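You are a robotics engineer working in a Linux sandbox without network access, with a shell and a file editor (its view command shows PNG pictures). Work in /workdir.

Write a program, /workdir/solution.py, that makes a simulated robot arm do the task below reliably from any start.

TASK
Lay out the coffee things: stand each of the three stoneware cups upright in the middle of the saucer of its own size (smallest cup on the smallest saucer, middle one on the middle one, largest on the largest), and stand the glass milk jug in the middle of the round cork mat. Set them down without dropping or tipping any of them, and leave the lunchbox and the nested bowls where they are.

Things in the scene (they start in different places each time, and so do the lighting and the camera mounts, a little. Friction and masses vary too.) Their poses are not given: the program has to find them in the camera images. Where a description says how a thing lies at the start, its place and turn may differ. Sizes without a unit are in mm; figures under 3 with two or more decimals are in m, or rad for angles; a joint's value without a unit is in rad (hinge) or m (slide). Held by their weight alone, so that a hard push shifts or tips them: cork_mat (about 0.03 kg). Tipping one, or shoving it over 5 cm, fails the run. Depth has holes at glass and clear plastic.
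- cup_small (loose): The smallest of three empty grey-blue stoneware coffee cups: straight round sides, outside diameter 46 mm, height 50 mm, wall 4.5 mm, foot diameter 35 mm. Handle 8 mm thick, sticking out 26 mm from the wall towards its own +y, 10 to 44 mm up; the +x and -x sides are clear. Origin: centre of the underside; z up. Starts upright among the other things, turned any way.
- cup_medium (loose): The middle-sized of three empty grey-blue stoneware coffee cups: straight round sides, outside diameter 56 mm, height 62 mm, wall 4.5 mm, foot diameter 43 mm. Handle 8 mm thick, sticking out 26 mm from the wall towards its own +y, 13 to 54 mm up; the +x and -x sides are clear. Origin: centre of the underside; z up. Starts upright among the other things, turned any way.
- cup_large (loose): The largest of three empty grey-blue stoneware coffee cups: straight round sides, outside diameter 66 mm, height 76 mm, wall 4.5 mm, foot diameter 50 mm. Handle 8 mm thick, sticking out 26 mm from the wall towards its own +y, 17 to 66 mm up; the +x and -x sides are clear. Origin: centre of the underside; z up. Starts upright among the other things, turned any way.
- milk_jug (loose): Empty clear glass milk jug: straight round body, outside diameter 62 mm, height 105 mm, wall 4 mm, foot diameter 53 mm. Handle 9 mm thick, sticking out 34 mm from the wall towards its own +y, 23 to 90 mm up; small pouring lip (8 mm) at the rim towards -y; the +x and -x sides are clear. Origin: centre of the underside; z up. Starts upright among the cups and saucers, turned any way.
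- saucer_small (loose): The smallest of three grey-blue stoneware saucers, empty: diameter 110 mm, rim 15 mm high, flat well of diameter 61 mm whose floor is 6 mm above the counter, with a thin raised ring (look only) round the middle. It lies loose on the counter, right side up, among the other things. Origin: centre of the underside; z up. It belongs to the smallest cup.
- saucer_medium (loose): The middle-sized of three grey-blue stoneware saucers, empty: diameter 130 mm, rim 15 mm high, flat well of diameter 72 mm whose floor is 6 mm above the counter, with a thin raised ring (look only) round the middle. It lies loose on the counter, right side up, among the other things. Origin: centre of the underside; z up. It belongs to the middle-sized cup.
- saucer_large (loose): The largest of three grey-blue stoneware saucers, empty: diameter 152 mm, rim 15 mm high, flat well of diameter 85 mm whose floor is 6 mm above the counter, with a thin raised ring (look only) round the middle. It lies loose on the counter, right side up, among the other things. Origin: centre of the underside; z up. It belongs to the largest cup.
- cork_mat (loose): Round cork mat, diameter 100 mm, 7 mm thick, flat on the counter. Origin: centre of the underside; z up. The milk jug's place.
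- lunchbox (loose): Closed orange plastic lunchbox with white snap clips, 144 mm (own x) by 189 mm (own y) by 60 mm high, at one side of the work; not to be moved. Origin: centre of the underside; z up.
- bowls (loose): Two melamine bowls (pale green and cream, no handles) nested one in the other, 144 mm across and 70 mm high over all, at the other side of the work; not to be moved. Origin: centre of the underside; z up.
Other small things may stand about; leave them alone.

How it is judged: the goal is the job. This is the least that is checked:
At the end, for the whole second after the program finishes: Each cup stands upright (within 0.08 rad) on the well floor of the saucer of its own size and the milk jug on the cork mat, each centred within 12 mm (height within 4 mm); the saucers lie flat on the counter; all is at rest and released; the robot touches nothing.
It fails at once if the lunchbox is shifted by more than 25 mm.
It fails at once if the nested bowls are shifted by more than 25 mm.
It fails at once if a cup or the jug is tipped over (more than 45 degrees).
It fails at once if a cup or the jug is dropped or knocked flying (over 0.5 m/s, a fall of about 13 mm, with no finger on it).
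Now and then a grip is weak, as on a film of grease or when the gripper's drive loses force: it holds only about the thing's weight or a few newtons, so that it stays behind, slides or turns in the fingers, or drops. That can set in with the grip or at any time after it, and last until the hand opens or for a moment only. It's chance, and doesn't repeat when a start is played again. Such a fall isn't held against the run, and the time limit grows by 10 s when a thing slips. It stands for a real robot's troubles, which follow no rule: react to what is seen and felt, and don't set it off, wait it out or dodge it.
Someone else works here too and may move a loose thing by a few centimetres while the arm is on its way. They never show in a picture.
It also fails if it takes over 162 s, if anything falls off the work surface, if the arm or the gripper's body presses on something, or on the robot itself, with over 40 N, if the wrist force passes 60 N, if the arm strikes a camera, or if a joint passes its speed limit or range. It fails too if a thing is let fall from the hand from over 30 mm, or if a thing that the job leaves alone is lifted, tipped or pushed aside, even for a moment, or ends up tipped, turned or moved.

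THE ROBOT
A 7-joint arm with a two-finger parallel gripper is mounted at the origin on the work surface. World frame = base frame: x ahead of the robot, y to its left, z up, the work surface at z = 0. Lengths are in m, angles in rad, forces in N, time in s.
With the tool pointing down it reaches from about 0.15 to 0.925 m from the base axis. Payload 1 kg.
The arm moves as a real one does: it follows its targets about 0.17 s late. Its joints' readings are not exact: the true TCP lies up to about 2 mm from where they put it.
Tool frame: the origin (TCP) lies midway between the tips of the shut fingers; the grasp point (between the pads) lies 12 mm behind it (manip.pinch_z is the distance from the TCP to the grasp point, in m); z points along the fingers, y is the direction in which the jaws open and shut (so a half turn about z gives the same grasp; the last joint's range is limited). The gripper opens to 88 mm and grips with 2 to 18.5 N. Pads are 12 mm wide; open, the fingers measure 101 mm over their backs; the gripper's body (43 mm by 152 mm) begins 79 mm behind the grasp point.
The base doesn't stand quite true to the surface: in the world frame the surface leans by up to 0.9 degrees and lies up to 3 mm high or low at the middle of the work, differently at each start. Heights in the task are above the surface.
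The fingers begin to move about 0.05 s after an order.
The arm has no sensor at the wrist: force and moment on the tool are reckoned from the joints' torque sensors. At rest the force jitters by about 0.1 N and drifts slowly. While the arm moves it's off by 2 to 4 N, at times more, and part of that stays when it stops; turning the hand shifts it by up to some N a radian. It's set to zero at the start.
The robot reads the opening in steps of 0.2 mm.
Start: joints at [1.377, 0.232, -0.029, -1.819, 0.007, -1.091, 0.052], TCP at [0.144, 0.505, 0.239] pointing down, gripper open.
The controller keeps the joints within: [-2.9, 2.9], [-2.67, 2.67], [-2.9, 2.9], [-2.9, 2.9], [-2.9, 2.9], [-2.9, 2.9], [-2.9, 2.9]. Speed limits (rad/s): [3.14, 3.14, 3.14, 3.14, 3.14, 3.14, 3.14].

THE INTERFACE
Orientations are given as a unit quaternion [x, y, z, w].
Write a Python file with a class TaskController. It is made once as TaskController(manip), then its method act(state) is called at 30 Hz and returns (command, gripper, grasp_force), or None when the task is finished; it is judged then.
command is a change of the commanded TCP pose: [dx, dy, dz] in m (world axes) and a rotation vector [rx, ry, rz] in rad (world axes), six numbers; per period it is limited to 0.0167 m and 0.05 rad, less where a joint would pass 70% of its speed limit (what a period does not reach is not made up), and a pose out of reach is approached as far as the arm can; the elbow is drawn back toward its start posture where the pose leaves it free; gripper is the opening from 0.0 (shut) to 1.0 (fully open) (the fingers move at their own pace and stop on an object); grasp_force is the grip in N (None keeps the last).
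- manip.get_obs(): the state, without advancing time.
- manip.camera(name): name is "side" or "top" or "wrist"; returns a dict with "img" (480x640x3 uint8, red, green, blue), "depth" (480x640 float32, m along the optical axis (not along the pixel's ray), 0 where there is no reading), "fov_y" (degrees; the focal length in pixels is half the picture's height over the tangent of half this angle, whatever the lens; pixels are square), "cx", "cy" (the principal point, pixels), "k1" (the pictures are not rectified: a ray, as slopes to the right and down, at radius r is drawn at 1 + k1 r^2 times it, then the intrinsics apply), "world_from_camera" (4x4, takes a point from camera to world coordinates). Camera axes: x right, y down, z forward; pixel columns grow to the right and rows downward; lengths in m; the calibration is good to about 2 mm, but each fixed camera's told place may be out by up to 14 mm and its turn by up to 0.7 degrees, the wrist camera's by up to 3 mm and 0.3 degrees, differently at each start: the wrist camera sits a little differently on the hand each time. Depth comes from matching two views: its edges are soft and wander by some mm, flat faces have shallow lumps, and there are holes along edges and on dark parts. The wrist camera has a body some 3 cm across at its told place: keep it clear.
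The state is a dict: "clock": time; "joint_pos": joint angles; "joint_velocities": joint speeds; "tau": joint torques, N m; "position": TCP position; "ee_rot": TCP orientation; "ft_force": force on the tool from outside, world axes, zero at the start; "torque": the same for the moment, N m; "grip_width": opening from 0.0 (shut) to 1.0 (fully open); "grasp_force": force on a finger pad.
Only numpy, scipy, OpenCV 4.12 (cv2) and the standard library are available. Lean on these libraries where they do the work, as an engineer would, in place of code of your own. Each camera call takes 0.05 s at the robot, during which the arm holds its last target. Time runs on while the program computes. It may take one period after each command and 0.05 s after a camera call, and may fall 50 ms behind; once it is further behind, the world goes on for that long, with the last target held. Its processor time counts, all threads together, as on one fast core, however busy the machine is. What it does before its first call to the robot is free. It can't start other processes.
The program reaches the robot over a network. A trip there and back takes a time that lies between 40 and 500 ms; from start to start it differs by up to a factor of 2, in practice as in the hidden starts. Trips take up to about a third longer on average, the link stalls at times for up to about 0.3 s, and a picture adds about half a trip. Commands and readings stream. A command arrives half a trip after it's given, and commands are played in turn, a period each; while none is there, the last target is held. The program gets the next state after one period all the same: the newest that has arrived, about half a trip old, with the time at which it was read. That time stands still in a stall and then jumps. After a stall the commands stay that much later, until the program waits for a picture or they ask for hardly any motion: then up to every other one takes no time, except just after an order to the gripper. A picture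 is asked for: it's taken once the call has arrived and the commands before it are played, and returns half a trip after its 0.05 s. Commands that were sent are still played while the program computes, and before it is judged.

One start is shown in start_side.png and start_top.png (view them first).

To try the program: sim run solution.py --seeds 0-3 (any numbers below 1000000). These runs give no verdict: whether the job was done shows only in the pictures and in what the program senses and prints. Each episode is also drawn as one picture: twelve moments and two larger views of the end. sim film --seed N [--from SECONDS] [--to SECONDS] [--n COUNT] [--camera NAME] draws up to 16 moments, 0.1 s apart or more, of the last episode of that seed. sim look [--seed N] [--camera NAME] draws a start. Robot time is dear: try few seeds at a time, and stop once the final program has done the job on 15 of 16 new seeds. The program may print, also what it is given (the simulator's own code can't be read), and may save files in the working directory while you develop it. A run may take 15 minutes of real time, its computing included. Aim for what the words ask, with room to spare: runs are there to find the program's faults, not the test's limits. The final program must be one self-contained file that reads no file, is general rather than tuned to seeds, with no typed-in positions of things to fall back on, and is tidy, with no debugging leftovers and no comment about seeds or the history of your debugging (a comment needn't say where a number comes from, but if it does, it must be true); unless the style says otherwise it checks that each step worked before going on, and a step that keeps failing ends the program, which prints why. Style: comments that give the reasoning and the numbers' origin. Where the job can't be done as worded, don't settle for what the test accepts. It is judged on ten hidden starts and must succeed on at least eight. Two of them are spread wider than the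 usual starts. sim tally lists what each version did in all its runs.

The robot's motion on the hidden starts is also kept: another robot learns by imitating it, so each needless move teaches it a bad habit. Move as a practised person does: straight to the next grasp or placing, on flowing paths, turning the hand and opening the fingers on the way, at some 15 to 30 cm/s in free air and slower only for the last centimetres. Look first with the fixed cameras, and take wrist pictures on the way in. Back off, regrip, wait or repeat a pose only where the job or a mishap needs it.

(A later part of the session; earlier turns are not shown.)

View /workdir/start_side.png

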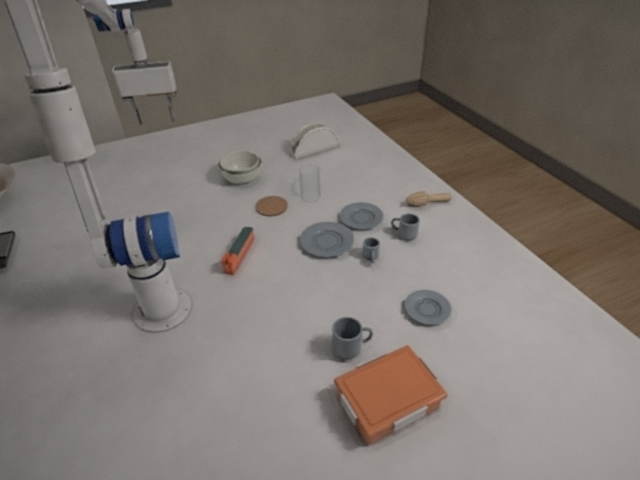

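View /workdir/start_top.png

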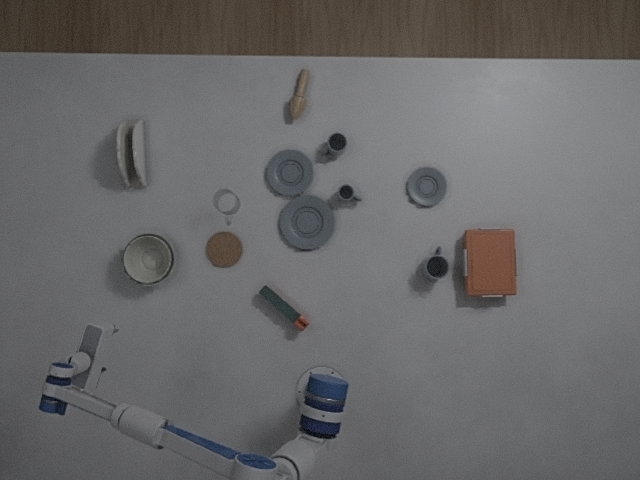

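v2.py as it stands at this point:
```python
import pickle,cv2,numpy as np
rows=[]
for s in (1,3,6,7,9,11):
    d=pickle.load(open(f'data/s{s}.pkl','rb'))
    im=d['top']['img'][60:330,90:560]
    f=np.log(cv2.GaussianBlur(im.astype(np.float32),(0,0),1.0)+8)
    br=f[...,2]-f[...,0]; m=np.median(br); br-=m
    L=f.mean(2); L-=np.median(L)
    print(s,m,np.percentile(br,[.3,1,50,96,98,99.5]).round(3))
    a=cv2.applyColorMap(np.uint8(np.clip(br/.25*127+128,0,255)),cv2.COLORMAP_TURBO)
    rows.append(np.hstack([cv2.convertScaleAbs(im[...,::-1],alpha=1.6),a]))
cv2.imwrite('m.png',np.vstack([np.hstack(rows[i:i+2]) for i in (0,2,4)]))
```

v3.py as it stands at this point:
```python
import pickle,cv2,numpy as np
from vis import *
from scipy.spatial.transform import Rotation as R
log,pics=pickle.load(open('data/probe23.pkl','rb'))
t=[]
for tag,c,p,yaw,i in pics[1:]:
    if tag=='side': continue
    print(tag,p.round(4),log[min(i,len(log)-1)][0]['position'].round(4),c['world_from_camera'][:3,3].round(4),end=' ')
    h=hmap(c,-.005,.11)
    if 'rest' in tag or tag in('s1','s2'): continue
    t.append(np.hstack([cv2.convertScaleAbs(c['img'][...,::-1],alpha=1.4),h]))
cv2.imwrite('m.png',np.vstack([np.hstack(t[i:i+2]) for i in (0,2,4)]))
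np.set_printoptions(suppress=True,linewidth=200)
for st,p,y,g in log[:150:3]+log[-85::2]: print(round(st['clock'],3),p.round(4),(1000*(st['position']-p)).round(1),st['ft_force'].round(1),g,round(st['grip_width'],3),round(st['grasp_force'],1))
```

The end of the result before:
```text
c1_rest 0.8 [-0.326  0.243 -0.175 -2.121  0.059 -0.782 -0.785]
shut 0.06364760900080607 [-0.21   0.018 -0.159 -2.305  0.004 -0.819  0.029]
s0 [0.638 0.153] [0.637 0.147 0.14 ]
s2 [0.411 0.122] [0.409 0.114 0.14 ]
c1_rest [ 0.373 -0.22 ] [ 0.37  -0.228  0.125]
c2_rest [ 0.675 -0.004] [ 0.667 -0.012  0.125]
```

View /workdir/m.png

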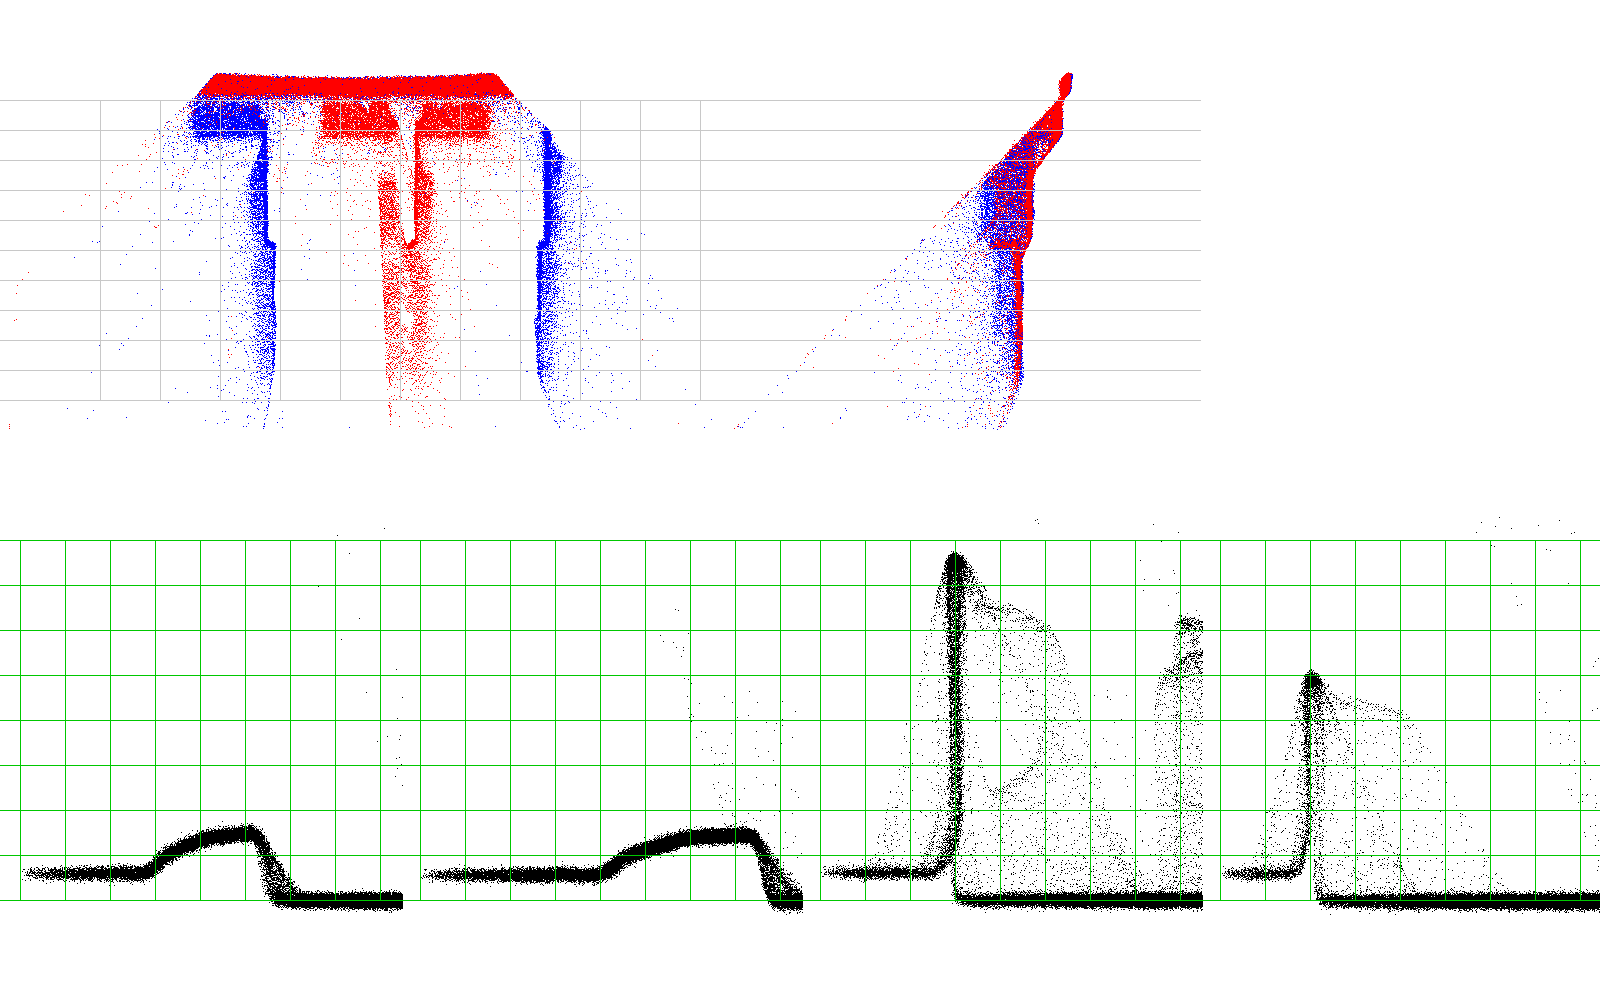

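```bash
cd /workdir; cat > solution.py <<'E'
"""Stand three cups on their saucers and the glass jug on the cork mat.

The top camera gives a rough map. Each vessel is then fetched in one cycle, with three wrist
pictures: one on the way in (where it really stands), one above its place (where the place is
and how the vessel hangs in the fingers) and one as the fingers open (did it work).
A "vessel" is a cup or the jug, a "base" a saucer or the mat. Units: m, rad, N, s.
"""
import itertools
from dataclasses import dataclass

import cv2
import numpy as np
from scipy.ndimage import gaussian_filter1d, uniform_filter1d
from scipy.optimize import least_squares
from scipy.spatial import ConvexHull
from scipy.spatial.distance import cdist
from scipy.spatial.transform import Rotation

PERIOD = 1 / 30
UP = np.array([0.0, 0.0, 1.0])

# The hand, from the task sheet; BODY_RISE was measured in wrist depth pictures.
FULL_OPENING = 0.088
FINGER_THICKNESS = 0.0065
BODY_HALF = (0.0215, 0.076)
BODY_RISE = 0.086        # from the fingertips up to the finger carriers

GRIP_FORCE = 15.0        # firm, yet a vessel set down too hard slides well before the 60 N limit
JAW_PLAY = 0.024         # opening beyond the diameter: 12 mm a side against some 5 mm of error
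SPEED = 0.26             # free air
CARRY_SPEED = 0.22
NEAR_SPEED = 0.13        # with the fingers beside a vessel, or a vessel above its base
TOUCH_SPEED = 0.03
ACCELERATION = 0.7
TURN_ARM = 0.19          # m of path per rad of turn: at SPEED this stays under 0.05 rad a period
MAX_TWIST = 2.3          # hand against the arm's plane; the last joint ends at 2.9
TOUCH_FORCE = 4.0        # above the 2 N or so that the force estimate wanders in slow motion
SEARCH = 0.08            # the top camera's error (up to 35 mm) plus a shift by someone else
CENTRED = 0.007          # accepted offset; the job allows 12 mm
UPRIGHT = 0.08
ATTEMPTS = 5

# Shapes not on the task sheet, measured in wrist depth pictures.
FLOOR = 0.006            # thickness of a cup's floor
RIM_START = 0.61         # share of a saucer's radius at which it has risen to 9 mm


class Failure(Exception):
    """The job cannot go on."""


class Mishap(Exception):
    """This attempt went wrong, but another may work."""


@dataclass(eq=False)
class Base:
    name: str
    radius: float
    height: float
    seat: float                  # height of the face that the vessel stands on
    cork: bool = False
    xy: np.ndarray = None
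    mapped: np.ndarray = None    # where the top camera put it, until the wrist camera has seen it


@dataclass(eq=False)
class Vessel:
    name: str
    radius: float
    height: float
    wall: float
    handle: tuple                # reach from the wall, lowest and highest point
    grip: float                  # height of the fingertips above the underside
    base: Base
    glass: bool = False
    xy: np.ndarray = None
    mapped: np.ndarray = None
    heading: float = 0.0         # direction of the handle
    raised: float = 0.0          # underside above the counter


def coffee_things():
    """Sizes from the task sheet. The grips are deep, so that much of the 52 mm pads bears and
    a vessel can slide 30 mm or more before it is lost, yet the tips stay clear of the saucers."""
    return [
        Vessel("small cup", 0.023, 0.050, 0.0045, (0.026, 0.010, 0.044), 0.020,
               Base("small saucer", 0.055, 0.015, 0.006)),
        Vessel("medium cup", 0.028, 0.062, 0.0045, (0.026, 0.013, 0.054), 0.026,
               Base("medium saucer", 0.065, 0.015, 0.006)),
        Vessel("large cup", 0.033, 0.076, 0.0045, (0.026, 0.017, 0.066), 0.035,
               Base("large saucer", 0.076, 0.015, 0.006)),
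        Vessel("jug", 0.031, 0.105, 0.004, (0.034, 0.023, 0.090), 0.060,
               Base("cork mat", 0.050, 0.007, 0.007, cork=True), glass=True),
    ]


# ---------------------------------------------------------------------------- geometry

def wrap(angle):
    return (angle + np.pi) % (2 * np.pi) - np.pi


def direction(angle):
    return np.stack([np.cos(angle), np.sin(angle)], -1)


def bearing(vector):
    return np.arctan2(vector[1], vector[0])


def norm(vectors):
    return np.linalg.norm(vectors, axis=-1)


def unit(vectors):
    return vectors / norm(vectors)[..., None]


def hand_rotation(yaw, pitch=0.0):
    """Fingers down, tool x along the yaw, then pitched about the axis of the jaws."""
    return Rotation.from_euler("ZXY", [yaw, np.pi, pitch])


def thinned(rows, count):
    return rows[::len(rows) // count + 1]


def square_grid(centre, reach, step):
    side = np.arange(-reach, reach + step / 2, step)
    return centre + np.stack(np.meshgrid(side, side, indexing="ij"), -1)


def ring_mean(field, step, inner, outer):
    """For each cell of a square grid, the mean of the field over a ring around it."""
    n = int(outer / step) + 1
    r = np.hypot(*np.mgrid[-n:n + 1, -n:n + 1]) * step
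    kernel = np.clip((outer - r) / step + 0.5, 0, 1)
    if inner > 0:
        kernel *= np.clip((r - inner) / step + 0.5, 0, 1)
    return cv2.filter2D(field, -1, np.float32(kernel / kernel.sum()), borderType=cv2.BORDER_CONSTANT)


def peak(score):
    return np.unravel_index(np.argmax(score), score.shape)


def axial(offsets, axes):
    """Distance from an axis and height along it."""
    z = (offsets * axes).sum(-1)
    return np.sqrt(np.maximum((offsets ** 2).sum(-1) - z ** 2, 0)), z


# ---------------------------------------------------------------------------- seeing

class Picture:
    """One camera frame with its points in the world, the counter's plane and colour cues."""

    _slopes = {}

    def __init__(self, frame):
        self.pose = frame["world_from_camera"]
        self.eye = self.pose[:3, 3]
        self.k1 = frame["k1"]
        depth = frame["depth"]
        focal = depth.shape[0] / 2 / np.tan(np.radians(frame["fov_y"]) / 2)
        self.matrix = np.array([[focal, 0, frame["cx"]], [0, focal, frame["cy"]], [0, 0, 1]])
        self.rays = self._camera_rays(depth.shape) @ np.float32(self.pose[:3, :3].T)
        self.points = self.rays * depth[..., None] + np.float32(self.eye)
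        self.valid = depth > 0
        self.plane = self._fit_counter()
        self.heights = self.points @ np.float32([*-self.plane[:2], 1]) - np.float32(self.plane[2])

        # Log blue minus log red ignores shadows. Against the counter it reads about +0.09 on
        # stoneware and below -0.4 on cork.
        logs = cv2.log(cv2.GaussianBlur(np.float32(frame["img"]), (0, 0), 0.7) + 8)
        self.brightness = logs[..., 1].copy()
        tint = logs[..., 2] - logs[..., 0]
        bare = self.valid & (abs(self.heights) < 0.004)
        self.tint = tint - np.median(tint[::4, ::4][bare[::4, ::4]])
        # Glass leaves solid holes in the depth; the opening removes lone dropouts and seams.
        self.glass = cv2.morphologyEx(np.uint8(~self.valid), cv2.MORPH_OPEN, np.ones((2, 2), np.uint8),
                                      anchor=(0, 0))

    def _camera_rays(self, shape):
        key = (self.k1, self.matrix.tobytes())
        if key not in self._slopes:
            pixels = np.float32(np.indices(shape)[::-1].reshape(2, -1).T)
            slopes = cv2.undistortPoints(pixels[:, None], self.matrix, np.array([self.k1, 0, 0, 0]))
            self._slopes[key] = np.dstack([slopes.reshape(*shape, 2), np.ones(shape, np.float32)])
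        return self._slopes[key]

    def _fit_counter(self):
        """z = a x + b y + c. Heights are taken from each picture's own plane, which cancels
        the lean of the base and most of the camera's mounting error."""
        points = self.points[::5, ::5][self.valid[::5, ::5]].astype(float)
        points = points[abs(points[:, 2]) < 0.05]
        design = np.c_[points[:, :2], np.ones(len(points))]
        plane = np.array([0, 0, np.percentile(points[:, 2], 35)])
        noise = 0.002 + 0.003 * self.eye[2]     # depth gets lumpier with distance
        for band in (4, 2, 1.5, 1, 1):
            keep = abs(points[:, 2] - design @ plane) < band * noise
            plane = np.linalg.lstsq(design[keep], points[keep, 2], rcond=None)[0]
        return plane

    def lifted(self, xy, height):
        """The world points at a height above the counter."""
        z = xy @ self.plane[:2] + self.plane[2] + height
        return np.concatenate([xy, np.asarray(z)[..., None]], -1)

    def project(self, points):
        local = (points - self.eye) @ self.pose[:3, :3]
        slopes = local[..., :2] / local[..., 2:]
        # Far outside the view the distortion formula would fold points back into it.
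        stretch = 1 + self.k1 * np.minimum((slopes ** 2).sum(-1, keepdims=True), 2)
        return slopes * stretch * self.matrix[0, 0] + self.matrix[:2, 2]

    def sample(self, image, points):
        """The image's values at a 2-D array of world points, 0 outside the view."""
        return cv2.remap(np.float32(image), np.float32(self.project(points)), None, cv2.INTER_LINEAR)

    def shows(self, point, border=40):
        pixel = self.project(point)
        return np.all(pixel > border) and np.all(pixel < np.array(self.valid.shape[::-1]) - border)

    def blue(self):
        return np.clip(self.tint / 0.06, 0, 1)


def match_base(picture, base, grid, step, by_depth):
    """Score map of a base's shape over a grid, and how well the best cell agrees with it.

    Pixels vote for (+1) or against (-1); those covered by something tall abstain, so a base
    that is half hidden by the vessel in the hand is still found.
    """
    inner = 0.0
    tall = picture.valid & (picture.heights > (0.020 if by_depth else 0.035))
    if base.cork:
        votes = np.clip(-picture.tint / 0.25 - 1, -1, 1) * ~tall
    elif by_depth:
        votes = np.where(picture.heights > 0.009, 1, -1) * (picture.valid & ~tall)
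        inner = RIM_START * base.radius
    else:
        votes = (2 * picture.blue() - 1) * ~tall
    votes = picture.sample(votes, picture.lifted(grid, base.height - 0.002))

    def contrast(field, sign):
        edge = ring_mean(field, step, base.radius - 0.010, base.radius)
        face = ring_mean(field, step, inner, base.radius)
        around = ring_mean(field, step, base.radius, base.radius + 0.010)
        if inner:
            around = (2 * around + ring_mean(field, step, inner - 0.010, inner)) / 3
        return (edge + face) / 4 + sign * around / 2

    return contrast(votes, -1), contrast(abs(votes), 1)


def find_base(picture, base, reach):
    """A base's centre in a wrist picture, or None."""
    step = 0.0015
    grid = square_grid(base.xy, reach + base.radius + 0.01, step)
    score, visible = match_base(picture, base, grid, step, by_depth=True)
    score[norm(grid - base.xy) > reach] = -1
    best = peak(cv2.GaussianBlur(score, (0, 0), 1))
    if visible[best] > 0.2 and score[best] > 0.7 * visible[best]:
        return grid[best]
    return None


class CupShape:
    """Compares the depth points of a wrist picture with a cup at trial poses."""

    def __init__(self, picture, vessel, near, reach, hand):
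        self.vessel = vessel
        points = picture.points[::2, ::2][(picture.valid & (picture.heights > 0.019))[::2, ::2]]
        points = points[norm(points[:, :2] - near) < reach + vessel.radius + 0.035]
        self.data = points[~hand.covers(points)].astype(float)

    def locate(self, data, origin, axis):
        return axial(data - origin, axis)

    def misfit(self, data, origin, axis):
        """Signed distance to the wall or the floor, whichever is nearer."""
        v = self.vessel
        r, z = self.locate(data, origin, axis)
        half = v.wall / 2
        wall = np.hypot(r - v.radius + half, z - np.clip(z, FLOOR, v.height - half)) - half
        floor = np.where(r < v.radius - v.wall, z - FLOOR, 1.0)
        return np.where(abs(wall) < abs(floor), wall, floor)

    def rim_share(self, origin, axis):
        """How much of the rim is seen where the pose puts it."""
        v = self.vessel
        r, z = self.locate(self.data, origin, axis)
        on_wall = abs(r - v.radius + v.wall / 2) < 0.0035
        on_rim = on_wall & (abs(z - v.height + 0.002) < 0.004)
        if (on_wall & (abs(z - v.height - 0.008) < 0.004)).sum() > 0.2 * on_rim.sum():
            return 0.0      # the wall goes on above: something taller
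        return sector_share(self.data[on_rim] - origin - v.height * axis)

    def heading(self, origin, axis):
        """The direction in which a thin blade of points sticks out from the wall."""
        v = self.vessel
        r, z = self.locate(self.data, origin, axis)
        keep = (abs(r - v.radius - 0.016) < 0.011) & (z > 0.4 * v.height) & (z < v.height)
        offsets = (self.data - origin - z[:, None] * axis)[keep, :2]
        angles = np.radians(np.arange(0, 360, 3))
        ahead = direction(angles) @ offsets.T > 0
        aside = abs(direction(angles + np.pi / 2) @ offsets.T)
        score = (ahead * ((aside < 0.006) - 0.5 * (aside < 0.018))).sum(1)
        return angles[np.argmax(gaussian_filter1d(score, 1.5, mode="wrap"))]


class JugShape:
    """Compares the outline of the depth holes with the jug at trial poses.

    The hole is the silhouette of the wall; the floor, seen through the mouth, has depth.
    """

    def __init__(self, picture, vessel, near, reach, hand):
        self.vessel, self.picture = vessel, picture
        solid = cv2.morphologyEx(picture.glass, cv2.MORPH_OPEN, np.ones((5, 5), np.uint8))
        outline = cv2.morphologyEx(solid, cv2.MORPH_GRADIENT, cv2.getStructuringElement(cv2.MORPH_CROSS, (3, 3)))
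        self.data = picture.rays[outline > 0].astype(float)

    def locate(self, rays, origin, axis):
        """Each ray as a point on the jug's underside plane and its drift per unit of height."""
        eye = self.picture.eye - origin
        slope = rays / (rays * axis).sum(-1, keepdims=True)
        return eye - slope * (eye * axis).sum(-1, keepdims=True), slope - axis

    def misfit(self, rays, origin, axis):
        """By how much a ray misses grazing the outside, or the window through the mouth."""
        v = self.vessel
        foot, drift = self.locate(rays, origin, axis)
        nearest = -(foot * drift).sum(-1) / ((drift ** 2).sum(-1) + 1e-12)
        outside = norm(foot + np.clip(nearest, FLOOR, v.height)[..., None] * drift) - v.radius
        window = np.maximum(norm(foot + FLOOR * drift), norm(foot + v.height * drift)) - v.radius + v.wall
        return np.where(abs(outside) < abs(window), outside, window)

    def rim_share(self, origin, axis):
        v = self.vessel
        foot, drift = self.locate(self.data, origin, axis)
        at_rim = foot + v.height * drift
        fits = (abs(self.misfit(self.data, origin, axis)) < 0.001) & (abs(norm(at_rim) - v.radius + v.wall / 2) < 0.004)
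        return sector_share(at_rim[fits])

    def heading(self, origin, axis):
        return handle_heading(self.picture, self.picture.glass, self.vessel, origin)


def sector_share(offsets):
    counts = np.histogram(bearing(offsets.T), 24, (-np.pi, np.pi))[0]
    return np.mean(counts > 1)


def handle_heading(picture, cue, vessel, origin, flank=0.0):
    """The heading that lays the handle's loop on the highest values of a cue image."""
    reach, low, high = vessel.handle
    angles = np.radians(np.arange(0, 360, 3))
    arc = np.linspace(-1.1, 1.2, 16)
    r = vessel.radius + (reach - 0.004) * np.cos(arc)
    z = (low + high) / 2 + ((high - low) / 2 - 0.004) * np.sin(arc)

    def along(turn):
        xy = direction(angles[:, None] + turn) * r[:, None]
        return picture.sample(cue, origin + np.dstack([xy, np.broadcast_to(z, xy.shape[:2])])).mean(1)

    score = along(0 * r)
    if flank:   # a thin bar stands out from both of its sides; a shadow or a neighbour does not
        score = score - np.maximum(along(flank / r), along(-flank / r))
    return angles[np.argmax(gaussian_filter1d(score, 1.5, mode="wrap"))]


@dataclass
class Sighting:
    origin: np.ndarray
    axis: np.ndarray
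    heading: float

    @property
    def lean(self):
        return np.arccos(min(self.axis[2], 1.0))


def fit_vessel(shape, origins, axes, prior):
    """Refine the best of the trial poses; None if the result does not show the vessel's rim.

    `prior` gives extra residuals that steady what the picture leaves loose.
    """
    if len(shape.data) < 60:
        return None
    misfit = shape.misfit(np.float32(thinned(shape.data, 350)), np.float32(origins[:, None]), np.float32(axes[:, None]))
    best = np.argmax(np.maximum(1 - (misfit / 0.004) ** 2, 0).sum(1))
    near = abs(shape.misfit(shape.data, origins[best], axes[best])) < 0.010
    data = thinned(shape.data[near], 900)

    def pose(x):
        return x[:3], unit(axes[best] + np.array([x[3], x[4], 0]) / shape.vessel.height)

    def residuals(x):
        return np.r_[shape.misfit(data, *pose(x)), prior(*pose(x))]

    x = np.r_[origins[best], 0, 0]
    for scale in (0.002, 0.0008):
        x = least_squares(residuals, x, loss="cauchy", f_scale=scale, max_nfev=12, xtol=1e-4).x
    origin, axis = pose(x)
    if shape.rim_share(origin, axis) < 0.45:
        return None
    return Sighting(origin, axis, shape.heading(origin, axis))


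def find_standing(picture, vessel, reach, hand):
    """A vessel that stands within reach of where it is believed to be, or None."""
    shape = (JugShape if vessel.glass else CupShape)(picture, vessel, vessel.xy, reach, hand)
    origins = picture.lifted(square_grid(vessel.xy, reach, 0.005).reshape(-1, 2), vessel.raised)
    return fit_vessel(shape, origins, np.tile(UP, (len(origins), 1)), lambda origin, axis: [])


def find_held(picture, vessel, hand):
    """The vessel in the fingers, where it may have slid down or swung about the jaws' axis."""
    shape = (JugShape if vessel.glass else CupShape)(picture, vessel, hand.position[:2], 0.04, hand)
    x, y, z = hand.rotation.as_matrix().T
    depth = vessel.height - vessel.grip
    slide, swing, side = (a.reshape(-1, 1) for a in np.meshgrid(
        np.arange(-0.008, depth + 0.005, 0.004), np.arange(-0.8, 0.81, 0.1), [-0.005, 0, 0.005]))
    axes = -z * np.cos(swing) + x * np.sin(swing)
    pivot = (depth - slide) / 2     # the middle of the stretch where pads and wall overlap
    origins = hand.position - z * pivot + x * side - axes * (vessel.height - pivot)
    # The flat pads keep the vessel's axis square to the jaws.
    return fit_vessel(shape, origins, axes, lambda origin, axis: np.full(50, 0.05 * axis @ y))


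def survey(picture, vessels):
    """Put every vessel and base on the map from the top picture, and return the clutter."""
    step = 0.003        # about one pixel on the counter
    grid = square_grid(np.array([0.5, 0.0]), 0.66, step)[90:-90]     # what the arm can reach ahead
    free = np.ones(grid.shape[:2], bool)

    def claim(score, least, radius, name):
        best = peak(np.where(free, score, -1))
        if score[best] < least:
            raise Mishap(f"the top camera does not show the {name}")
        free[norm(grid - grid[best]) < radius + 0.015] = False
        return grid[best]

    for base in sorted((v.base for v in vessels), key=lambda b: -b.radius):
        score, _ = match_base(picture, base, grid, step, by_depth=False)
        base.xy = claim(score, 0.35, base.radius, base.name)

    jug = next(v for v in vessels if v.glass)
    holes = picture.sample(picture.glass, picture.lifted(grid, jug.height / 2))
    score = ring_mean(holes, step, jug.radius - 0.006, jug.radius) - ring_mean(holes, step, 0.045, 0.06)
    jug.xy = claim(score, 0.4, jug.radius, jug.name)
    jug.heading = handle_heading(picture, picture.glass, jug, picture.lifted(jug.xy, 0))

    # From above a cup is a dark bluish spot; the size of its mouth tells which one it is.
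    cups = [v for v in vessels if not v.glass]
    level = picture.lifted(grid, cups[1].height)
    light, blue = picture.sample(picture.brightness, level), picture.sample(picture.blue(), level)
    score = ((ring_mean(light, step, 0.034, 0.042) - ring_mean(light, step, 0, 0.020)).clip(0)
             * ring_mean(blue, step, 0, 0.025) * (1 - ring_mean(blue, step, 0.040, 0.050)))
    spots = [claim(score, 0.12, cups[-1].radius, "three cups") for _ in cups]
    mouths = [[match_mouth(picture, cup, spot) for spot in spots] for cup in cups]
    order = max(itertools.permutations(range(len(cups))),
                key=lambda order: sum(mouths[i][j][0] for i, j in enumerate(order)))
    cue = picture.blue() / 4 - picture.brightness
    for cup, row, j in zip(cups, mouths, order):
        cup.xy = row[j][1]
        cup.heading = handle_heading(picture, cue, cup, picture.lifted(cup.xy, 0), flank=0.011)
    return find_clutter(picture, vessels)


def match_mouth(picture, cup, near):
    """Contrast between a cup's lit rim and its dark inside, and the centre where it is best."""
    step = 0.001
    grid = square_grid(near, cup.radius + 0.015, step)
    light = picture.sample(picture.brightness, picture.lifted(grid, cup.height))
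    mouth = cup.radius - cup.wall
    score = ring_mean(light, step, mouth, cup.radius) - ring_mean(light, step, mouth - cup.wall, mouth)
    best = peak(np.where(norm(grid - near) < 0.012, score, -1))
    return score[best], grid[best]


def find_clutter(picture, vessels):
    """Everything else that stands up from the counter, as rows of x, y, radius, top."""
    heights = cv2.medianBlur(picture.heights * picture.valid, 3)
    arm = cv2.dilate(np.uint8(heights > 0.18), np.ones((17, 17), np.uint8))
    keep = ((heights > 0.025) & picture.valid & (arm == 0))[::3, ::3]
    xy = picture.points[::3, ::3][keep][:, :2]
    # Soft depth edges shave up to about 15 mm off narrow tops.
    rows = np.c_[xy, np.full(len(xy), 0.008), heights[::3, ::3][keep] + 0.015]
    for v in vessels:
        rows = rows[norm(rows[:, :2] - v.xy) > v.radius + v.handle[0] + 0.008]
        rows = rows[norm(rows[:, :2] - v.base.xy) > v.base.radius]
    return rows


@dataclass
class Hand:
    """The hand's pose at the moment of a picture."""
    position: np.ndarray
    rotation: Rotation
    opening: float

    def covers(self, points):
        """Which points belong to the fingers or the body, soft depth edges included."""
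        x, y, z = ((points - self.position) @ self.rotation.as_matrix()).T
        finger = (abs(x) < 0.014) & (abs(abs(y) - self.opening / 2 - 0.004) < 0.010) & (z < 0.008)
        return finger | (z < -0.060)


# ---------------------------------------------------------------------------- paths

def flowing(waypoints, speed, slow_finish=0.0):
    """Poses (x, y, z, yaw, pitch), one a period, along a polyline with rounded corners."""
    scale = np.array([1, 1, 1, TURN_ARM, TURN_ARM])
    corners = np.asarray(waypoints) * scale
    along = np.r_[0, np.cumsum(norm(np.diff(corners, axis=0)) + 1e-9)]
    s = np.linspace(0, along[-1], max(int(along[-1] / 0.001), 8))
    path = np.stack([np.interp(s, along, column) for column in corners.T], 1)
    # Two 35 mm averages cut a right angle by 6 mm each way; mirroring keeps the ends in place.
    width = min(35, len(path) // 2) | 1
    path = np.pad(path, ((width, width), (0, 0)), "reflect", reflect_type="odd")
    path = uniform_filter1d(uniform_filter1d(path, width, axis=0), width, axis=0)[width:-width]

    steps = norm(np.diff(path, axis=0)) + 1e-9
    s = np.r_[0, np.cumsum(steps)]
    bend = norm(np.gradient(np.gradient(path, s, axis=0), s, axis=0)[:, :3])
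    limit = np.minimum(speed ** 2, 1.5 * ACCELERATION / (bend + 1e-6))
    limit[s[-1] - s < slow_finish] = TOUCH_SPEED ** 2
    limit[[0, -1]] = 0
    # Squared speed changes by at most 2 a per unit of path, forwards and backwards.
    ramp = 2 * ACCELERATION * s
    limit = np.minimum.accumulate(limit - ramp) + ramp
    limit = np.minimum.accumulate((limit + ramp)[::-1])[::-1] - ramp
    v = np.sqrt(np.maximum(limit, 1e-10))
    t = np.r_[0, np.cumsum(2 * steps / (v[1:] + v[:-1]))]
    ticks = np.linspace(0, t[-1], int(np.ceil(t[-1] / PERIOD)) + 1)[1:]
    return np.stack([np.interp(ticks, t, column) for column in path.T], 1) / scale


def route(start, leave, goal, obstacles, width, headroom):
    """Waypoints from one pose to another: straight up to the height `leave`, then the shortest
    arch that keeps the fingertips `headroom` above all that lies within `width` of the way.
    The way bows a little where going round a tall thing is shorter than climbing over it."""
    u = np.linspace(0, 1, 41)
    chord = goal[:2] - start[:2]
    across = direction(bearing(chord) + np.pi / 2)
    options = []
    for bow in (0, 0.07, -0.07, 0.14, -0.14, 0.22, -0.22):
        xy = start[:2] + u[:, None] * chord + bow * norm(chord) * np.sin(np.pi * u)[:, None] * across
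        if bow and norm(xy).min() < 0.27:   # the elbow folds up tight near the base
            continue
        close = cdist(xy, obstacles[:, :2]) < obstacles[:, 2] + width
        z = np.where(close, obstacles[:, 3], obstacles[:, 3].min()).max(1) + headroom
        z[0], z[-1] = max(z[0], leave, start[2]), max(z[-1], goal[2])
        # The arch is the upper hull of the needed heights, over two feet far below.
        hull = np.sort(ConvexHull(np.c_[np.r_[u, 0, 1], np.r_[z, -1, -1]]).vertices)[:-2]
        z = np.interp(u, u[hull], z[hull]) + min(0.012, 0.05 * norm(chord)) * np.sin(np.pi * u)
        turn = np.clip(u / 0.9, 0, 1)[:, None]
        way = np.vstack([start, np.c_[xy, z, start[3:] + turn * (goal[3:] - start[3:])]])
        options.append((norm(np.diff(way[:, :3], axis=0)).sum() + 1.5 * z.max(), way))
    return min(options, key=lambda option: option[0])[1]


def crowding(obstacles, xy, yaw, parts):
    """How far parts of the hand or its load (rows of tool x, y, radius, lowest height) come
    within 20 mm of obstacles that reach up to them."""
    centres = xy + parts[:, :1] * direction(yaw) + parts[:, 1:2] * direction(yaw - np.pi / 2)
    gaps = cdist(centres, obstacles[:, :2]) - parts[:, 2:3] - obstacles[:, 2]
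    reaches = obstacles[:, 3] > parts[:, 3:] - 0.004
    return max(0.0, 0.020 - np.where(reaches, gaps, 1).min())


def hand_parts(vessel, tips):
    finger = vessel.radius + (JAW_PLAY + FINGER_THICKNESS) / 2
    body = np.linspace(-1, 1, 5) * (BODY_HALF[1] - BODY_HALF[0] / 2)
    return np.array([(0, y, 0.007, tips) for y in (-finger, finger)]
                    + [(0, y, BODY_HALF[0], tips + BODY_RISE) for y in body])


# ---------------------------------------------------------------------------- the job

class TaskController:
    """The job is one generator that yields a motion command each period."""

    def __init__(self, manip):
        self.manip = manip
        self.vessels = coffee_things()
        self.things = self.vessels + [v.base for v in self.vessels]
        self.state = None
        self.pose = None             # commanded x, y, z, yaw, pitch
        self.opening = FULL_OPENING
        self.mount = None            # the wrist camera in the tool frame
        self.plane = None            # the counter, from the latest wrist picture
        self.clutter = None
        self.map_errors = []         # wrist sighting minus top sighting, one a thing
        self.leave = 0.0             # height to rise to before moving sideways
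        self.job = self.run()

    def act(self, state):
        self.state = state
        try:
            return next(self.job), self.opening / FULL_OPENING, GRIP_FORCE
        except StopIteration:
            return None
        except Failure as failure:
            print(f"Stopped: {failure}.")
            return None

    def report(self, text):
        print(f"{self.state['clock']:6.1f} s  {text}")

    # ------------------------------------------------------------ the plan

    def run(self):
        self.get_bearings()
        waiting = list(self.vessels)
        while waiting:
            vessel = self.next_vessel(waiting)
            yield from self.serve(vessel)
            waiting.remove(vessel)
        yield from self.withdraw()
        self.report("all four things are in place")

    def get_bearings(self):
        self.pose = np.r_[self.state["position"], 0.0, 0.0]
        rotation = Rotation.from_quat(self.state["ee_rot"])
        self.pose[3] = bearing(rotation.apply([1, 0, 0]))
        for _ in range(ATTEMPTS):
            try:
                self.clutter = survey(Picture(self.manip.camera("top")), self.vessels)
                break
            except Mishap as mishap:
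                trouble = mishap
        else:
            raise Failure(trouble)
        for thing in self.things:
            thing.mapped = thing.xy
        # With the arm still at rest, a wrist picture ties the camera's pose to the hand's.
        picture = Picture(self.manip.camera("wrist"))
        tool = np.eye(4)
        tool[:3, :3], tool[:3, 3] = rotation.as_matrix(), self.state["position"]
        self.mount = np.linalg.inv(tool) @ picture.pose
        self.plane = picture.plane

    def next_vessel(self, waiting):
        """The first of the order with the least empty travel."""
        def travel(order):
            stops = [self.pose[:2]] + [v.base.xy for v in order]
            return sum(norm(v.xy - stop) for v, stop in zip(order, stops))
        return min(itertools.permutations(waiting), key=travel)[0]

    def serve(self, vessel):
        for _ in range(ATTEMPTS):
            try:
                seen = yield from self.approach(vessel)
                if self.in_place(vessel, seen):
                    return
                yield from self.grasp(vessel, seen)
                held = yield from self.carry(vessel)
                yield from self.set_down(vessel, held)
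                yield from self.release(vessel)
                return
            except Mishap as mishap:
                self.report(f"{vessel.name}: {mishap}")
        raise Failure(f"the {vessel.name} is not on the {vessel.base.name} after {ATTEMPTS} attempts")

    def in_place(self, vessel, seen):
        return norm(seen.origin[:2] - vessel.base.xy) < CENTRED and seen.lean < UPRIGHT

    # ------------------------------------------------------------ the steps

    def approach(self, vessel):
        """Bring the open hand above the vessel and see exactly how it stands."""
        for rise, reach in ((0.035, SEARCH), (0.13, 2 * SEARCH)):
            above = self.surface(vessel.xy) + vessel.raised + vessel.height + rise
            goal = np.r_[vessel.xy, above, self.grasp_yaw(vessel), 0]
            way = route(self.pose, self.leave, goal, self.obstacles(), 0.075, 0.030)
            yield from self.follow(flowing(way, SPEED), opening=vessel.radius * 2 + JAW_PLAY)
            picture, hand = self.look()
            seen = find_standing(picture, vessel, reach, hand)
            if seen:
                self.note(vessel, seen)
                self.refresh(picture, hand, but=vessel)
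                return seen
        raise Mishap("not found where it should stand")

    def grasp(self, vessel, seen):
        yaw = self.grasp_yaw(vessel)
        pinch = seen.origin + seen.axis * (vessel.grip + vessel.height) / 2
        tips = seen.origin[2] + vessel.grip
        rim = seen.origin[2] + vessel.height
        way = [self.pose, np.r_[pinch[:2], max(rim + 0.028, self.pose[2] - 0.01), yaw, 0], np.r_[pinch[:2], tips, yaw, 0]]
        self.leave = rim + 0.03
        yield from self.follow(flowing(way, NEAR_SPEED), self.pressed(15.0))
        if self.halted:
            raise Mishap("the fingers met something on the way down")

        wide = self.opening
        self.opening = 0.0
        yield from self.wait(lambda: self.state["grasp_force"] > 0.7 * GRIP_FORCE, 1.6)
        if abs(self.width() - 2 * vessel.radius) > 0.005 or self.state["grasp_force"] < 0.5 * GRIP_FORCE:
            trouble = f"poor grip ({1000 * self.width():.0f} mm, {self.state['grasp_force']:.1f} N)"
            yield from self.open_to(wide)
            raise Mishap(trouble)

    def carry(self, vessel):
        """Take the vessel to above its base; returns its origin and axis in the tool frame."""
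        base = vessel.base
        # The fingertips stay a whole vessel's height above all they pass, so that one which
        # slides down the pads or stays behind is not dragged into anything.
        headroom = vessel.height + 0.008
        held_by = vessel.heading - self.pose[3]
        for rise, reach in ((0.0, SEARCH), (0.08, 2 * SEARCH)):
            above = self.surface(base.xy) + base.height + headroom + rise
            goal = np.r_[base.xy, above, self.place_yaw(vessel, held_by), 0]
            way = route(self.pose, self.leave, goal, self.obstacles(vessel), vessel.radius + vessel.handle[0] + 0.02, headroom)
            yield from self.follow(flowing(way, CARRY_SPEED), lambda: self.lost(vessel))
            if not self.halted:
                picture, hand = self.look()
                seen = find_held(picture, vessel, hand)
            if self.halted or not seen and (yield from self.wait(lambda: self.lost(vessel), 0.5)):
                vessel.xy, vessel.raised = self.state["position"][:2], 0.0
                raise Mishap("it slipped out of the fingers")
            found = find_base(picture, base, reach)
            if found is not None:
                self.note(base, found)
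                break
        else:
            raise Failure(f"the {base.name} is not where it was")
        vessel.heading = self.pose[3] + held_by
        if not seen:    # the fingers feel it, so take it to hang as it was gripped
            self.report("DEBUG held not seen")
            return np.array([0, 0, vessel.grip]), -UP
        to_tool = hand.rotation.inv()
        return to_tool.apply(seen.origin - hand.position), to_tool.apply(seen.axis)

    def set_down(self, vessel, held):
        """Lower the vessel, upright, until the base is felt to carry it."""
        origin, axis = held
        base = vessel.base
        swing = np.arctan2(axis[0], -axis[2])
        pitch = swing if abs(swing) > 0.04 else 0.0
        yaw = self.pose[3]
        seat = np.r_[base.xy, self.surface(base.xy) + base.seat]
        goal = np.r_[seat - hand_rotation(yaw, pitch).apply(origin), yaw, pitch]
        self.report(f"DEBUG held {np.round(origin*1000,1)} swing {swing:.3f} corr {np.round(1000*(goal-self.pose)[:3],1)}")
        above = goal.copy()
        above[2] = max(goal[2] + 0.025, self.pose[2] - 0.01)
        goal[2] -= 0.001
        vessel.xy, vessel.raised = base.xy, base.seat
        self.leave = seat[2] + vessel.height + 0.03
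        touched = self.pressed(TOUCH_FORCE)
        yield from self.follow(flowing([self.pose, above, goal], NEAR_SPEED, 0.005), self.pressed(2 * TOUCH_FORCE))
        for _ in range(4):
            if (yield from self.wait(lambda: touched() or self.lost(vessel) or self.arrived(), 1.0)) and (touched() or self.lost(vessel)):
                break
            goal[2] -= 0.0015
            self.report("DEBUG creep")
            yield from self.follow(flowing([self.pose, goal], TOUCH_SPEED))
        self.report(f"DEBUG down, F={self.state['ft_force'].round(1)} dz={1000*(self.state['position'][2]-goal[2]):.1f}")

    def release(self, vessel):
        """Open the fingers and, before the hand leaves, check how the vessel stands."""
        self.opening = min(2 * vessel.radius + JAW_PLAY, FULL_OPENING)
        for _ in range(6):      # the picture waits for these periods, in which the fingers part
            yield np.zeros(6)
        picture, hand = self.look()
        seen = find_standing(picture, vessel, 0.03, hand)
        found = find_base(picture, vessel.base, 0.03)
        if found is not None:
            self.note(vessel.base, found)
        if not seen:
            raise Mishap("not seen on its base")
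        self.note(vessel, seen)
        offset = norm(seen.origin[:2] - vessel.base.xy)
        self.report(f"{vessel.name} stands {1000 * offset:.1f} mm off centre, leaning {seen.lean:.2f} rad DEBUG {found is not None} {vessel.raised:.4f}")
        if not self.in_place(vessel, seen):
            raise Mishap("not well placed")

    def withdraw(self):
        goal = self.pose.copy()
        goal[2], goal[4] = self.leave + 0.03, 0
        yield from self.follow(flowing([self.pose, goal], SPEED))

    # ------------------------------------------------------------ choices

    def grasp_yaw(self, vessel):
        """Jaws across the handle, give or take 0.45 rad, with little turning and room to spare."""
        obstacles = self.obstacles(vessel, near=vessel.xy)
        parts = hand_parts(vessel, self.surface(vessel.xy) + vessel.raised + vessel.grip)
        options = []
        for half_turn, skew in itertools.product((0, np.pi), np.linspace(-0.45, 0.45, 19)):
            twist = wrap(vessel.heading + half_turn + skew - bearing(vessel.xy))
            yaw = bearing(vessel.xy) + twist
            if abs(twist) < MAX_TWIST:
                cost = (abs(yaw - self.pose[3]) + 2.5 * skew ** 2 + 0.2 * twist ** 2
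                        + 150 * crowding(obstacles, vessel.xy, yaw, parts))
                options.append((cost, yaw))
        return min(options)[1]

    def place_yaw(self, vessel, held_by):
        """As little turning as keeps the hand and the handle clear of the neighbours."""
        xy = vessel.base.xy
        obstacles = self.obstacles(vessel, vessel.base, near=xy)
        seat = self.surface(xy) + vessel.base.seat
        handle = (vessel.radius + vessel.handle[0] - 0.008) * direction(-held_by)
        parts = np.vstack([hand_parts(vessel, seat + vessel.grip), [*handle, 0.008, seat + vessel.handle[1]]])

        def cost(yaw):
            return (abs(yaw - self.pose[3]) + 0.35 * (yaw - bearing(xy)) ** 2
                    + 150 * crowding(obstacles, xy, yaw, parts))
        return min(bearing(xy) + np.linspace(-MAX_TWIST, MAX_TWIST, 47), key=cost)

    # ------------------------------------------------------------ the map

    def surface(self, xy):
        return xy @ self.plane[:2] + self.plane[2]

    def obstacles(self, *but, near=None):
        """Rows of x, y, radius and top (world z) for everything but the given things."""
        rows = [(*self.pose[:2], 0.0, 0.0)]      # the bare counter
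        for thing in self.things:
            if thing in but:
                continue
            if isinstance(thing, Base):
                rows.append((*thing.xy, thing.radius, thing.height))
            else:
                reach, _, top = thing.handle
                rows.append((*thing.xy, thing.radius + 0.008 * thing.glass, thing.raised + thing.height))
                handle = thing.xy + (thing.radius + reach / 2) * direction(thing.heading)
                rows.append((*handle, reach / 2, thing.raised + top))
        rows = np.vstack([rows, self.clutter + np.r_[self.map_error(), 0, 0]])
        rows[:, 3] += self.surface(rows[:, :2])
        if near is not None:
            keep = norm(rows[:, :2] - near) < 0.2
            keep[0] = True
            rows = rows[keep]
        return rows

    def map_error(self):
        """The top camera's offset. With few sightings one may be of a thing that was shifted,
        so "no offset" gets a vote too while their number is even."""
        votes = self.map_errors + [np.zeros(2)] * (1 - len(self.map_errors) % 2)
        return np.median(votes, axis=0)

    def note(self, thing, seen):
        """Enter a wrist sighting, and correct the things known from the top camera only."""
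        old = thing.xy
        if isinstance(thing, Base):
            thing.xy = seen
        else:
            oh = thing.heading
            thing.xy, thing.heading = seen.origin[:2], seen.heading
            thing.raised = max(seen.origin[2] - self.surface(thing.xy), 0.0)
            if thing.mapped is not None: self.report(f"DEBUG {thing.name} heading err {wrap(oh-thing.heading):.2f} lean {seen.lean:.3f} raised {1000*(seen.origin[2] - self.surface(thing.xy)):.1f}")
        if norm(old-thing.xy)>.012: self.report(f"DEBUG {thing.name} moved {np.round(1000*(thing.xy-old))} first={thing.mapped is not None}")
        if thing.mapped is not None:
            self.map_errors.append(thing.xy - thing.mapped)
            thing.mapped = None
            for other in self.things:
                if other.mapped is not None:
                    other.xy = other.mapped + self.map_error()

    def refresh(self, picture, hand, but):
        """Update whatever else the wrist picture happens to show well."""
        for thing in self.things:
            if thing is but or not picture.shows(picture.lifted(thing.xy, thing.height)):
                continue
            if isinstance(thing, Base):
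                seen = find_base(picture, thing, 0.05)
            else:
                seen = find_standing(picture, thing, 0.05, hand)
            if seen is not None:
                self.note(thing, seen)

    # ------------------------------------------------------------ the robot

    def look(self):
        picture = Picture(self.manip.camera("wrist"))
        self.plane = picture.plane
        tool = picture.pose @ np.linalg.inv(self.mount)
        return picture, Hand(tool[:3, 3], Rotation.from_matrix(tool[:3, :3]), max(self.opening, self.width()))

    def width(self):
        return self.state["grip_width"] * FULL_OPENING

    def lost(self, vessel):
        return self.width() < 2 * vessel.radius - 0.010

    def arrived(self):
        return norm(self.state["position"] - self.pose[:3]) < 0.0015

    def pressed(self, force):
        """A test for whether the upward force has grown by this much from now on."""
        rest = self.state["ft_force"][2]
        return lambda: self.state["ft_force"][2] - rest > force

    def follow(self, poses, guard=None, opening=None):
        """Play poses until the guard fires. A new opening is set once the fingers are free."""
        self.halted = False
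        for pose in poses:
            if guard and guard():
                self.halted = True
                return
            if opening and pose[2] > self.leave - 0.01:
                self.opening = min(opening, FULL_OPENING)
            turn = hand_rotation(*pose[3:]) * hand_rotation(*self.pose[3:]).inv()
            command = np.r_[pose[:3] - self.pose[:3], turn.as_rotvec()]
            self.pose = pose
            yield command

    def wait(self, done, timeout):
        """Hold still until the test passes (True) or the robot's clock has run out (False)."""
        end = self.state["clock"] + timeout
        while not done():
            if self.state["clock"] > end:
                return False
            yield np.zeros(6)
        return True

    def open_to(self, opening):
        self.opening = opening
        yield from self.wait(lambda: self.width() > opening - 0.006, 1.5)
E
cat > t1.py <<'E'
import pickle,cv2,numpy as np,time,sys,glob
from solution import *
np.set_printoptions(suppress=True,linewidth=200,precision=4)
tiles=[]
for s in range(12):
    d=pickle.load(open(f'data/s{s}.pkl','rb')); t=time.time(); P=Picture(d['top']); V=coffee_things(); cl=survey(P,V); t=time.time()-t
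    print(s,round(t,2),len(cl),[[round(float(match_mouth(P,c,k.xy)[0]),2) for c in V[:3]] for k in V[:3]])
    row=[]
    for v in V:
        g=square_grid(v.xy,.075,.001); uv=np.float32(P.project(P.lifted(g,v.height*.8)))
        im=cv2.convertScaleAbs(cv2.remap(d['top']['img'],uv,None,cv2.INTER_CUBIC)[...,::-1],alpha=1.7)
        e=direction(v.heading)*68; cv2.circle(im,(int(75+e[1]),int(75+e[0])),3,(0,0,255),-1); row.append(im)
    tiles.append(np.hstack(row))
cv2.imwrite('m.png',np.vstack([np.hstack(tiles[i:i+3]) for i in range(0,12,3)]))
log,pics=pickle.load(open('data/probe23.pkl','rb'))
V=coffee_things(); survey(Picture(pics[0][1]),V)
for tag,c,p,yaw,i in pics[1:-1]:
    t=time.time();P=Picture(c); h=Hand(p,hand_rotation(yaw),.088); print(tag,round(time.time()-t,3))
    for v in V:
        if P.shows(P.lifted(v.xy,v.height)):
            t=time.time(); r=find_standing(P,v,.08,h); print('   ',v.name,r and (r.origin-[0,0,P.lifted(r.origin[:2],0)[2]],r.axis,round(r.heading,2)),round(time.time()-t,3))
        if P.shows(P.lifted(v.base.xy,0)):
            t=time.time(); print('   ',v.base.name,find_base(P,v.base,.08),round(time.time()-t,3))
E
OPENBLAS_NUM_THREADS=1 python3 t1.py
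```

View /workdir/m.png

```text
0 0.37 613 [[0.4, 0.25, 0.17], [0.3, 0.48, 0.23], [0.25, 0.38, 0.45]]
1 0.29 776 [[0.48, 0.22, 0.17], [0.36, 0.44, 0.22], [0.26, 0.28, 0.39]]
2 0.28 812 [[0.5, 0.26, 0.2], [0.45, 0.6, 0.29], [0.32, 0.43, 0.62]]
3 0.29 770 [[0.57, 0.3, 0.17], [0.36, 0.57, 0.26], [0.28, 0.4, 0.46]]
4 0.29 893 [[0.45, 0.23, 0.16], [0.42, 0.41, 0.24], [0.28, 0.37, 0.44]]
5 0.28 656 [[0.52, 0.3, 0.23], [0.43, 0.45, 0.27], [0.37, 0.44, 0.55]]
6 0.27 784 [[0.3, 0.18, 0.12], [0.23, 0.31, 0.19], [0.17, 0.23, 0.33]]
7 0.29 953 [[0.62, 0.31, 0.22], [0.45, 0.61, 0.28], [0.36, 0.42, 0.58]]
8 0.29 795 [[0.47, 0.27, 0.2], [0.51, 0.49, 0.23], [0.33, 0.52, 0.44]]
9 0.3 784 [[0.46, 0.27, 0.2], [0.45, 0.44, 0.24], [0.27, 0.34, 0.53]]
10 0.29 915 [[0.4, 0.23, 0.19], [0.22, 0.38, 0.21], [0.2, 0.23, 0.38]]
11 0.26 763 [[0.48, 0.31, 0.22], [0.49, 0.5, 0.27], [0.35, 0.47, 0.45]]
s1 0.03
    medium saucer [0.4305 0.2725] 0.022
    large saucer [0.4105 0.1205] 0.025
s0 0.01
    small cup (array([0.6748, 0.0003, 0.001 ]), array([ 0.0204, -0.0812,  0.9965]), np.float64(4.35)) 0.042
    small saucer [0.6385 0.1535] 0.02
    medium saucer [0.429 0.274] 0.022
s2 0.01
    medium saucer [0.4305 0.274 ] 0.022
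    large saucer [0.4105 0.122 ] 0.026
jug 0.009
    medium cup (array([ 0.4579, -0.1604, -0.0006]), array([ 0.0175, -0.01  ,  0.9998]), np.float64(2.93)) 0.029
    medium saucer [0.4305 0.277 ] 0.022
    large saucer [0.4105 0.1235] 0.026
    jug (array([ 0.5063,  0.0038, -0.0024]), array([ 0.0061, -0.0161,  0.9999]), np.float64(5.5)) 0.086
jug_rest 0.009
    small saucer [0.64   0.1535] 0.02
    medium cup (array([ 0.4585, -0.1605, -0.0006]), array([ 0.0078, -0.0072,  0.9999]), np.float64(1.94)) 0.027
    large saucer [0.4105 0.1235] 0.025
    jug (array([ 0.5065,  0.0023, -0.003 ]), array([ 0.0013, -0.0039,  1.    ]), np.float64(5.5)) 0.082
c2 0.009
    small cup (array([ 0.6733, -0.005 , -0.0004]), array([0.0119, 0.0016, 0.9999]), np.float64(4.4)) 0.025
    small saucer [0.64  0.155] 0.02
    cork mat [ 0.6225 -0.23  ] 0.014
c2_rest 0.01
    small cup (array([ 0.6731, -0.0052, -0.0005]), array([0.0258, 0.0054, 0.9997]), np.float64(4.4)) 0.025
    small saucer [0.64  0.155] 0.019
c0 0.009
    medium cup (array([ 0.4596, -0.1601, -0.0006]), array([0.0271, 0.0099, 0.9996]), np.float64(2.98)) 0.028
    large cup (array([ 0.3744, -0.2163, -0.    ]), array([ 0.0145, -0.0255,  0.9996]), np.float64(5.18)) 0.036
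    jug None 0.079
    cork mat [ 0.621  -0.2345] 0.014
c0_rest 0.01
    medium cup (array([ 0.4608, -0.16  , -0.0006]), array([0.0066, 0.0016, 1.    ]), np.float64(2.98)) 0.027
    large cup (array([ 0.3734, -0.2143, -0.    ]), array([-0.0004, -0.0293,  0.9996]), np.float64(5.18)) 0.034
    cork mat [ 0.621  -0.2345] 0.014
c1 0.009
    medium cup (array([ 0.4612, -0.1596, -0.0003]), array([ 0.0026, -0.0116,  0.9999]), np.float64(2.98)) 0.028
    large cup (array([ 0.3764, -0.2223,  0.003 ]), array([-0.0756,  0.0296,  0.9967]), np.float64(5.24)) 0.033
c1_rest 0.009
    medium cup (array([ 0.4604, -0.1592, -0.0002]), array([ 0.0198, -0.0155,  0.9997]), np.float64(3.04)) 0.028
    large cup (array([ 0.376 , -0.2199,  0.0005]), array([-0.0084, -0.0089,  0.9999]), np.float64(5.18)) 0.034
mat 0.01
    cork mat [ 0.6195 -0.233 ] 0.014
shut 0.01
    large cup (array([ 0.3684, -0.2203, -0.0002]), array([ 0.0141, -0.002 ,  0.9999]), np.float64(5.24)) 0.027
```

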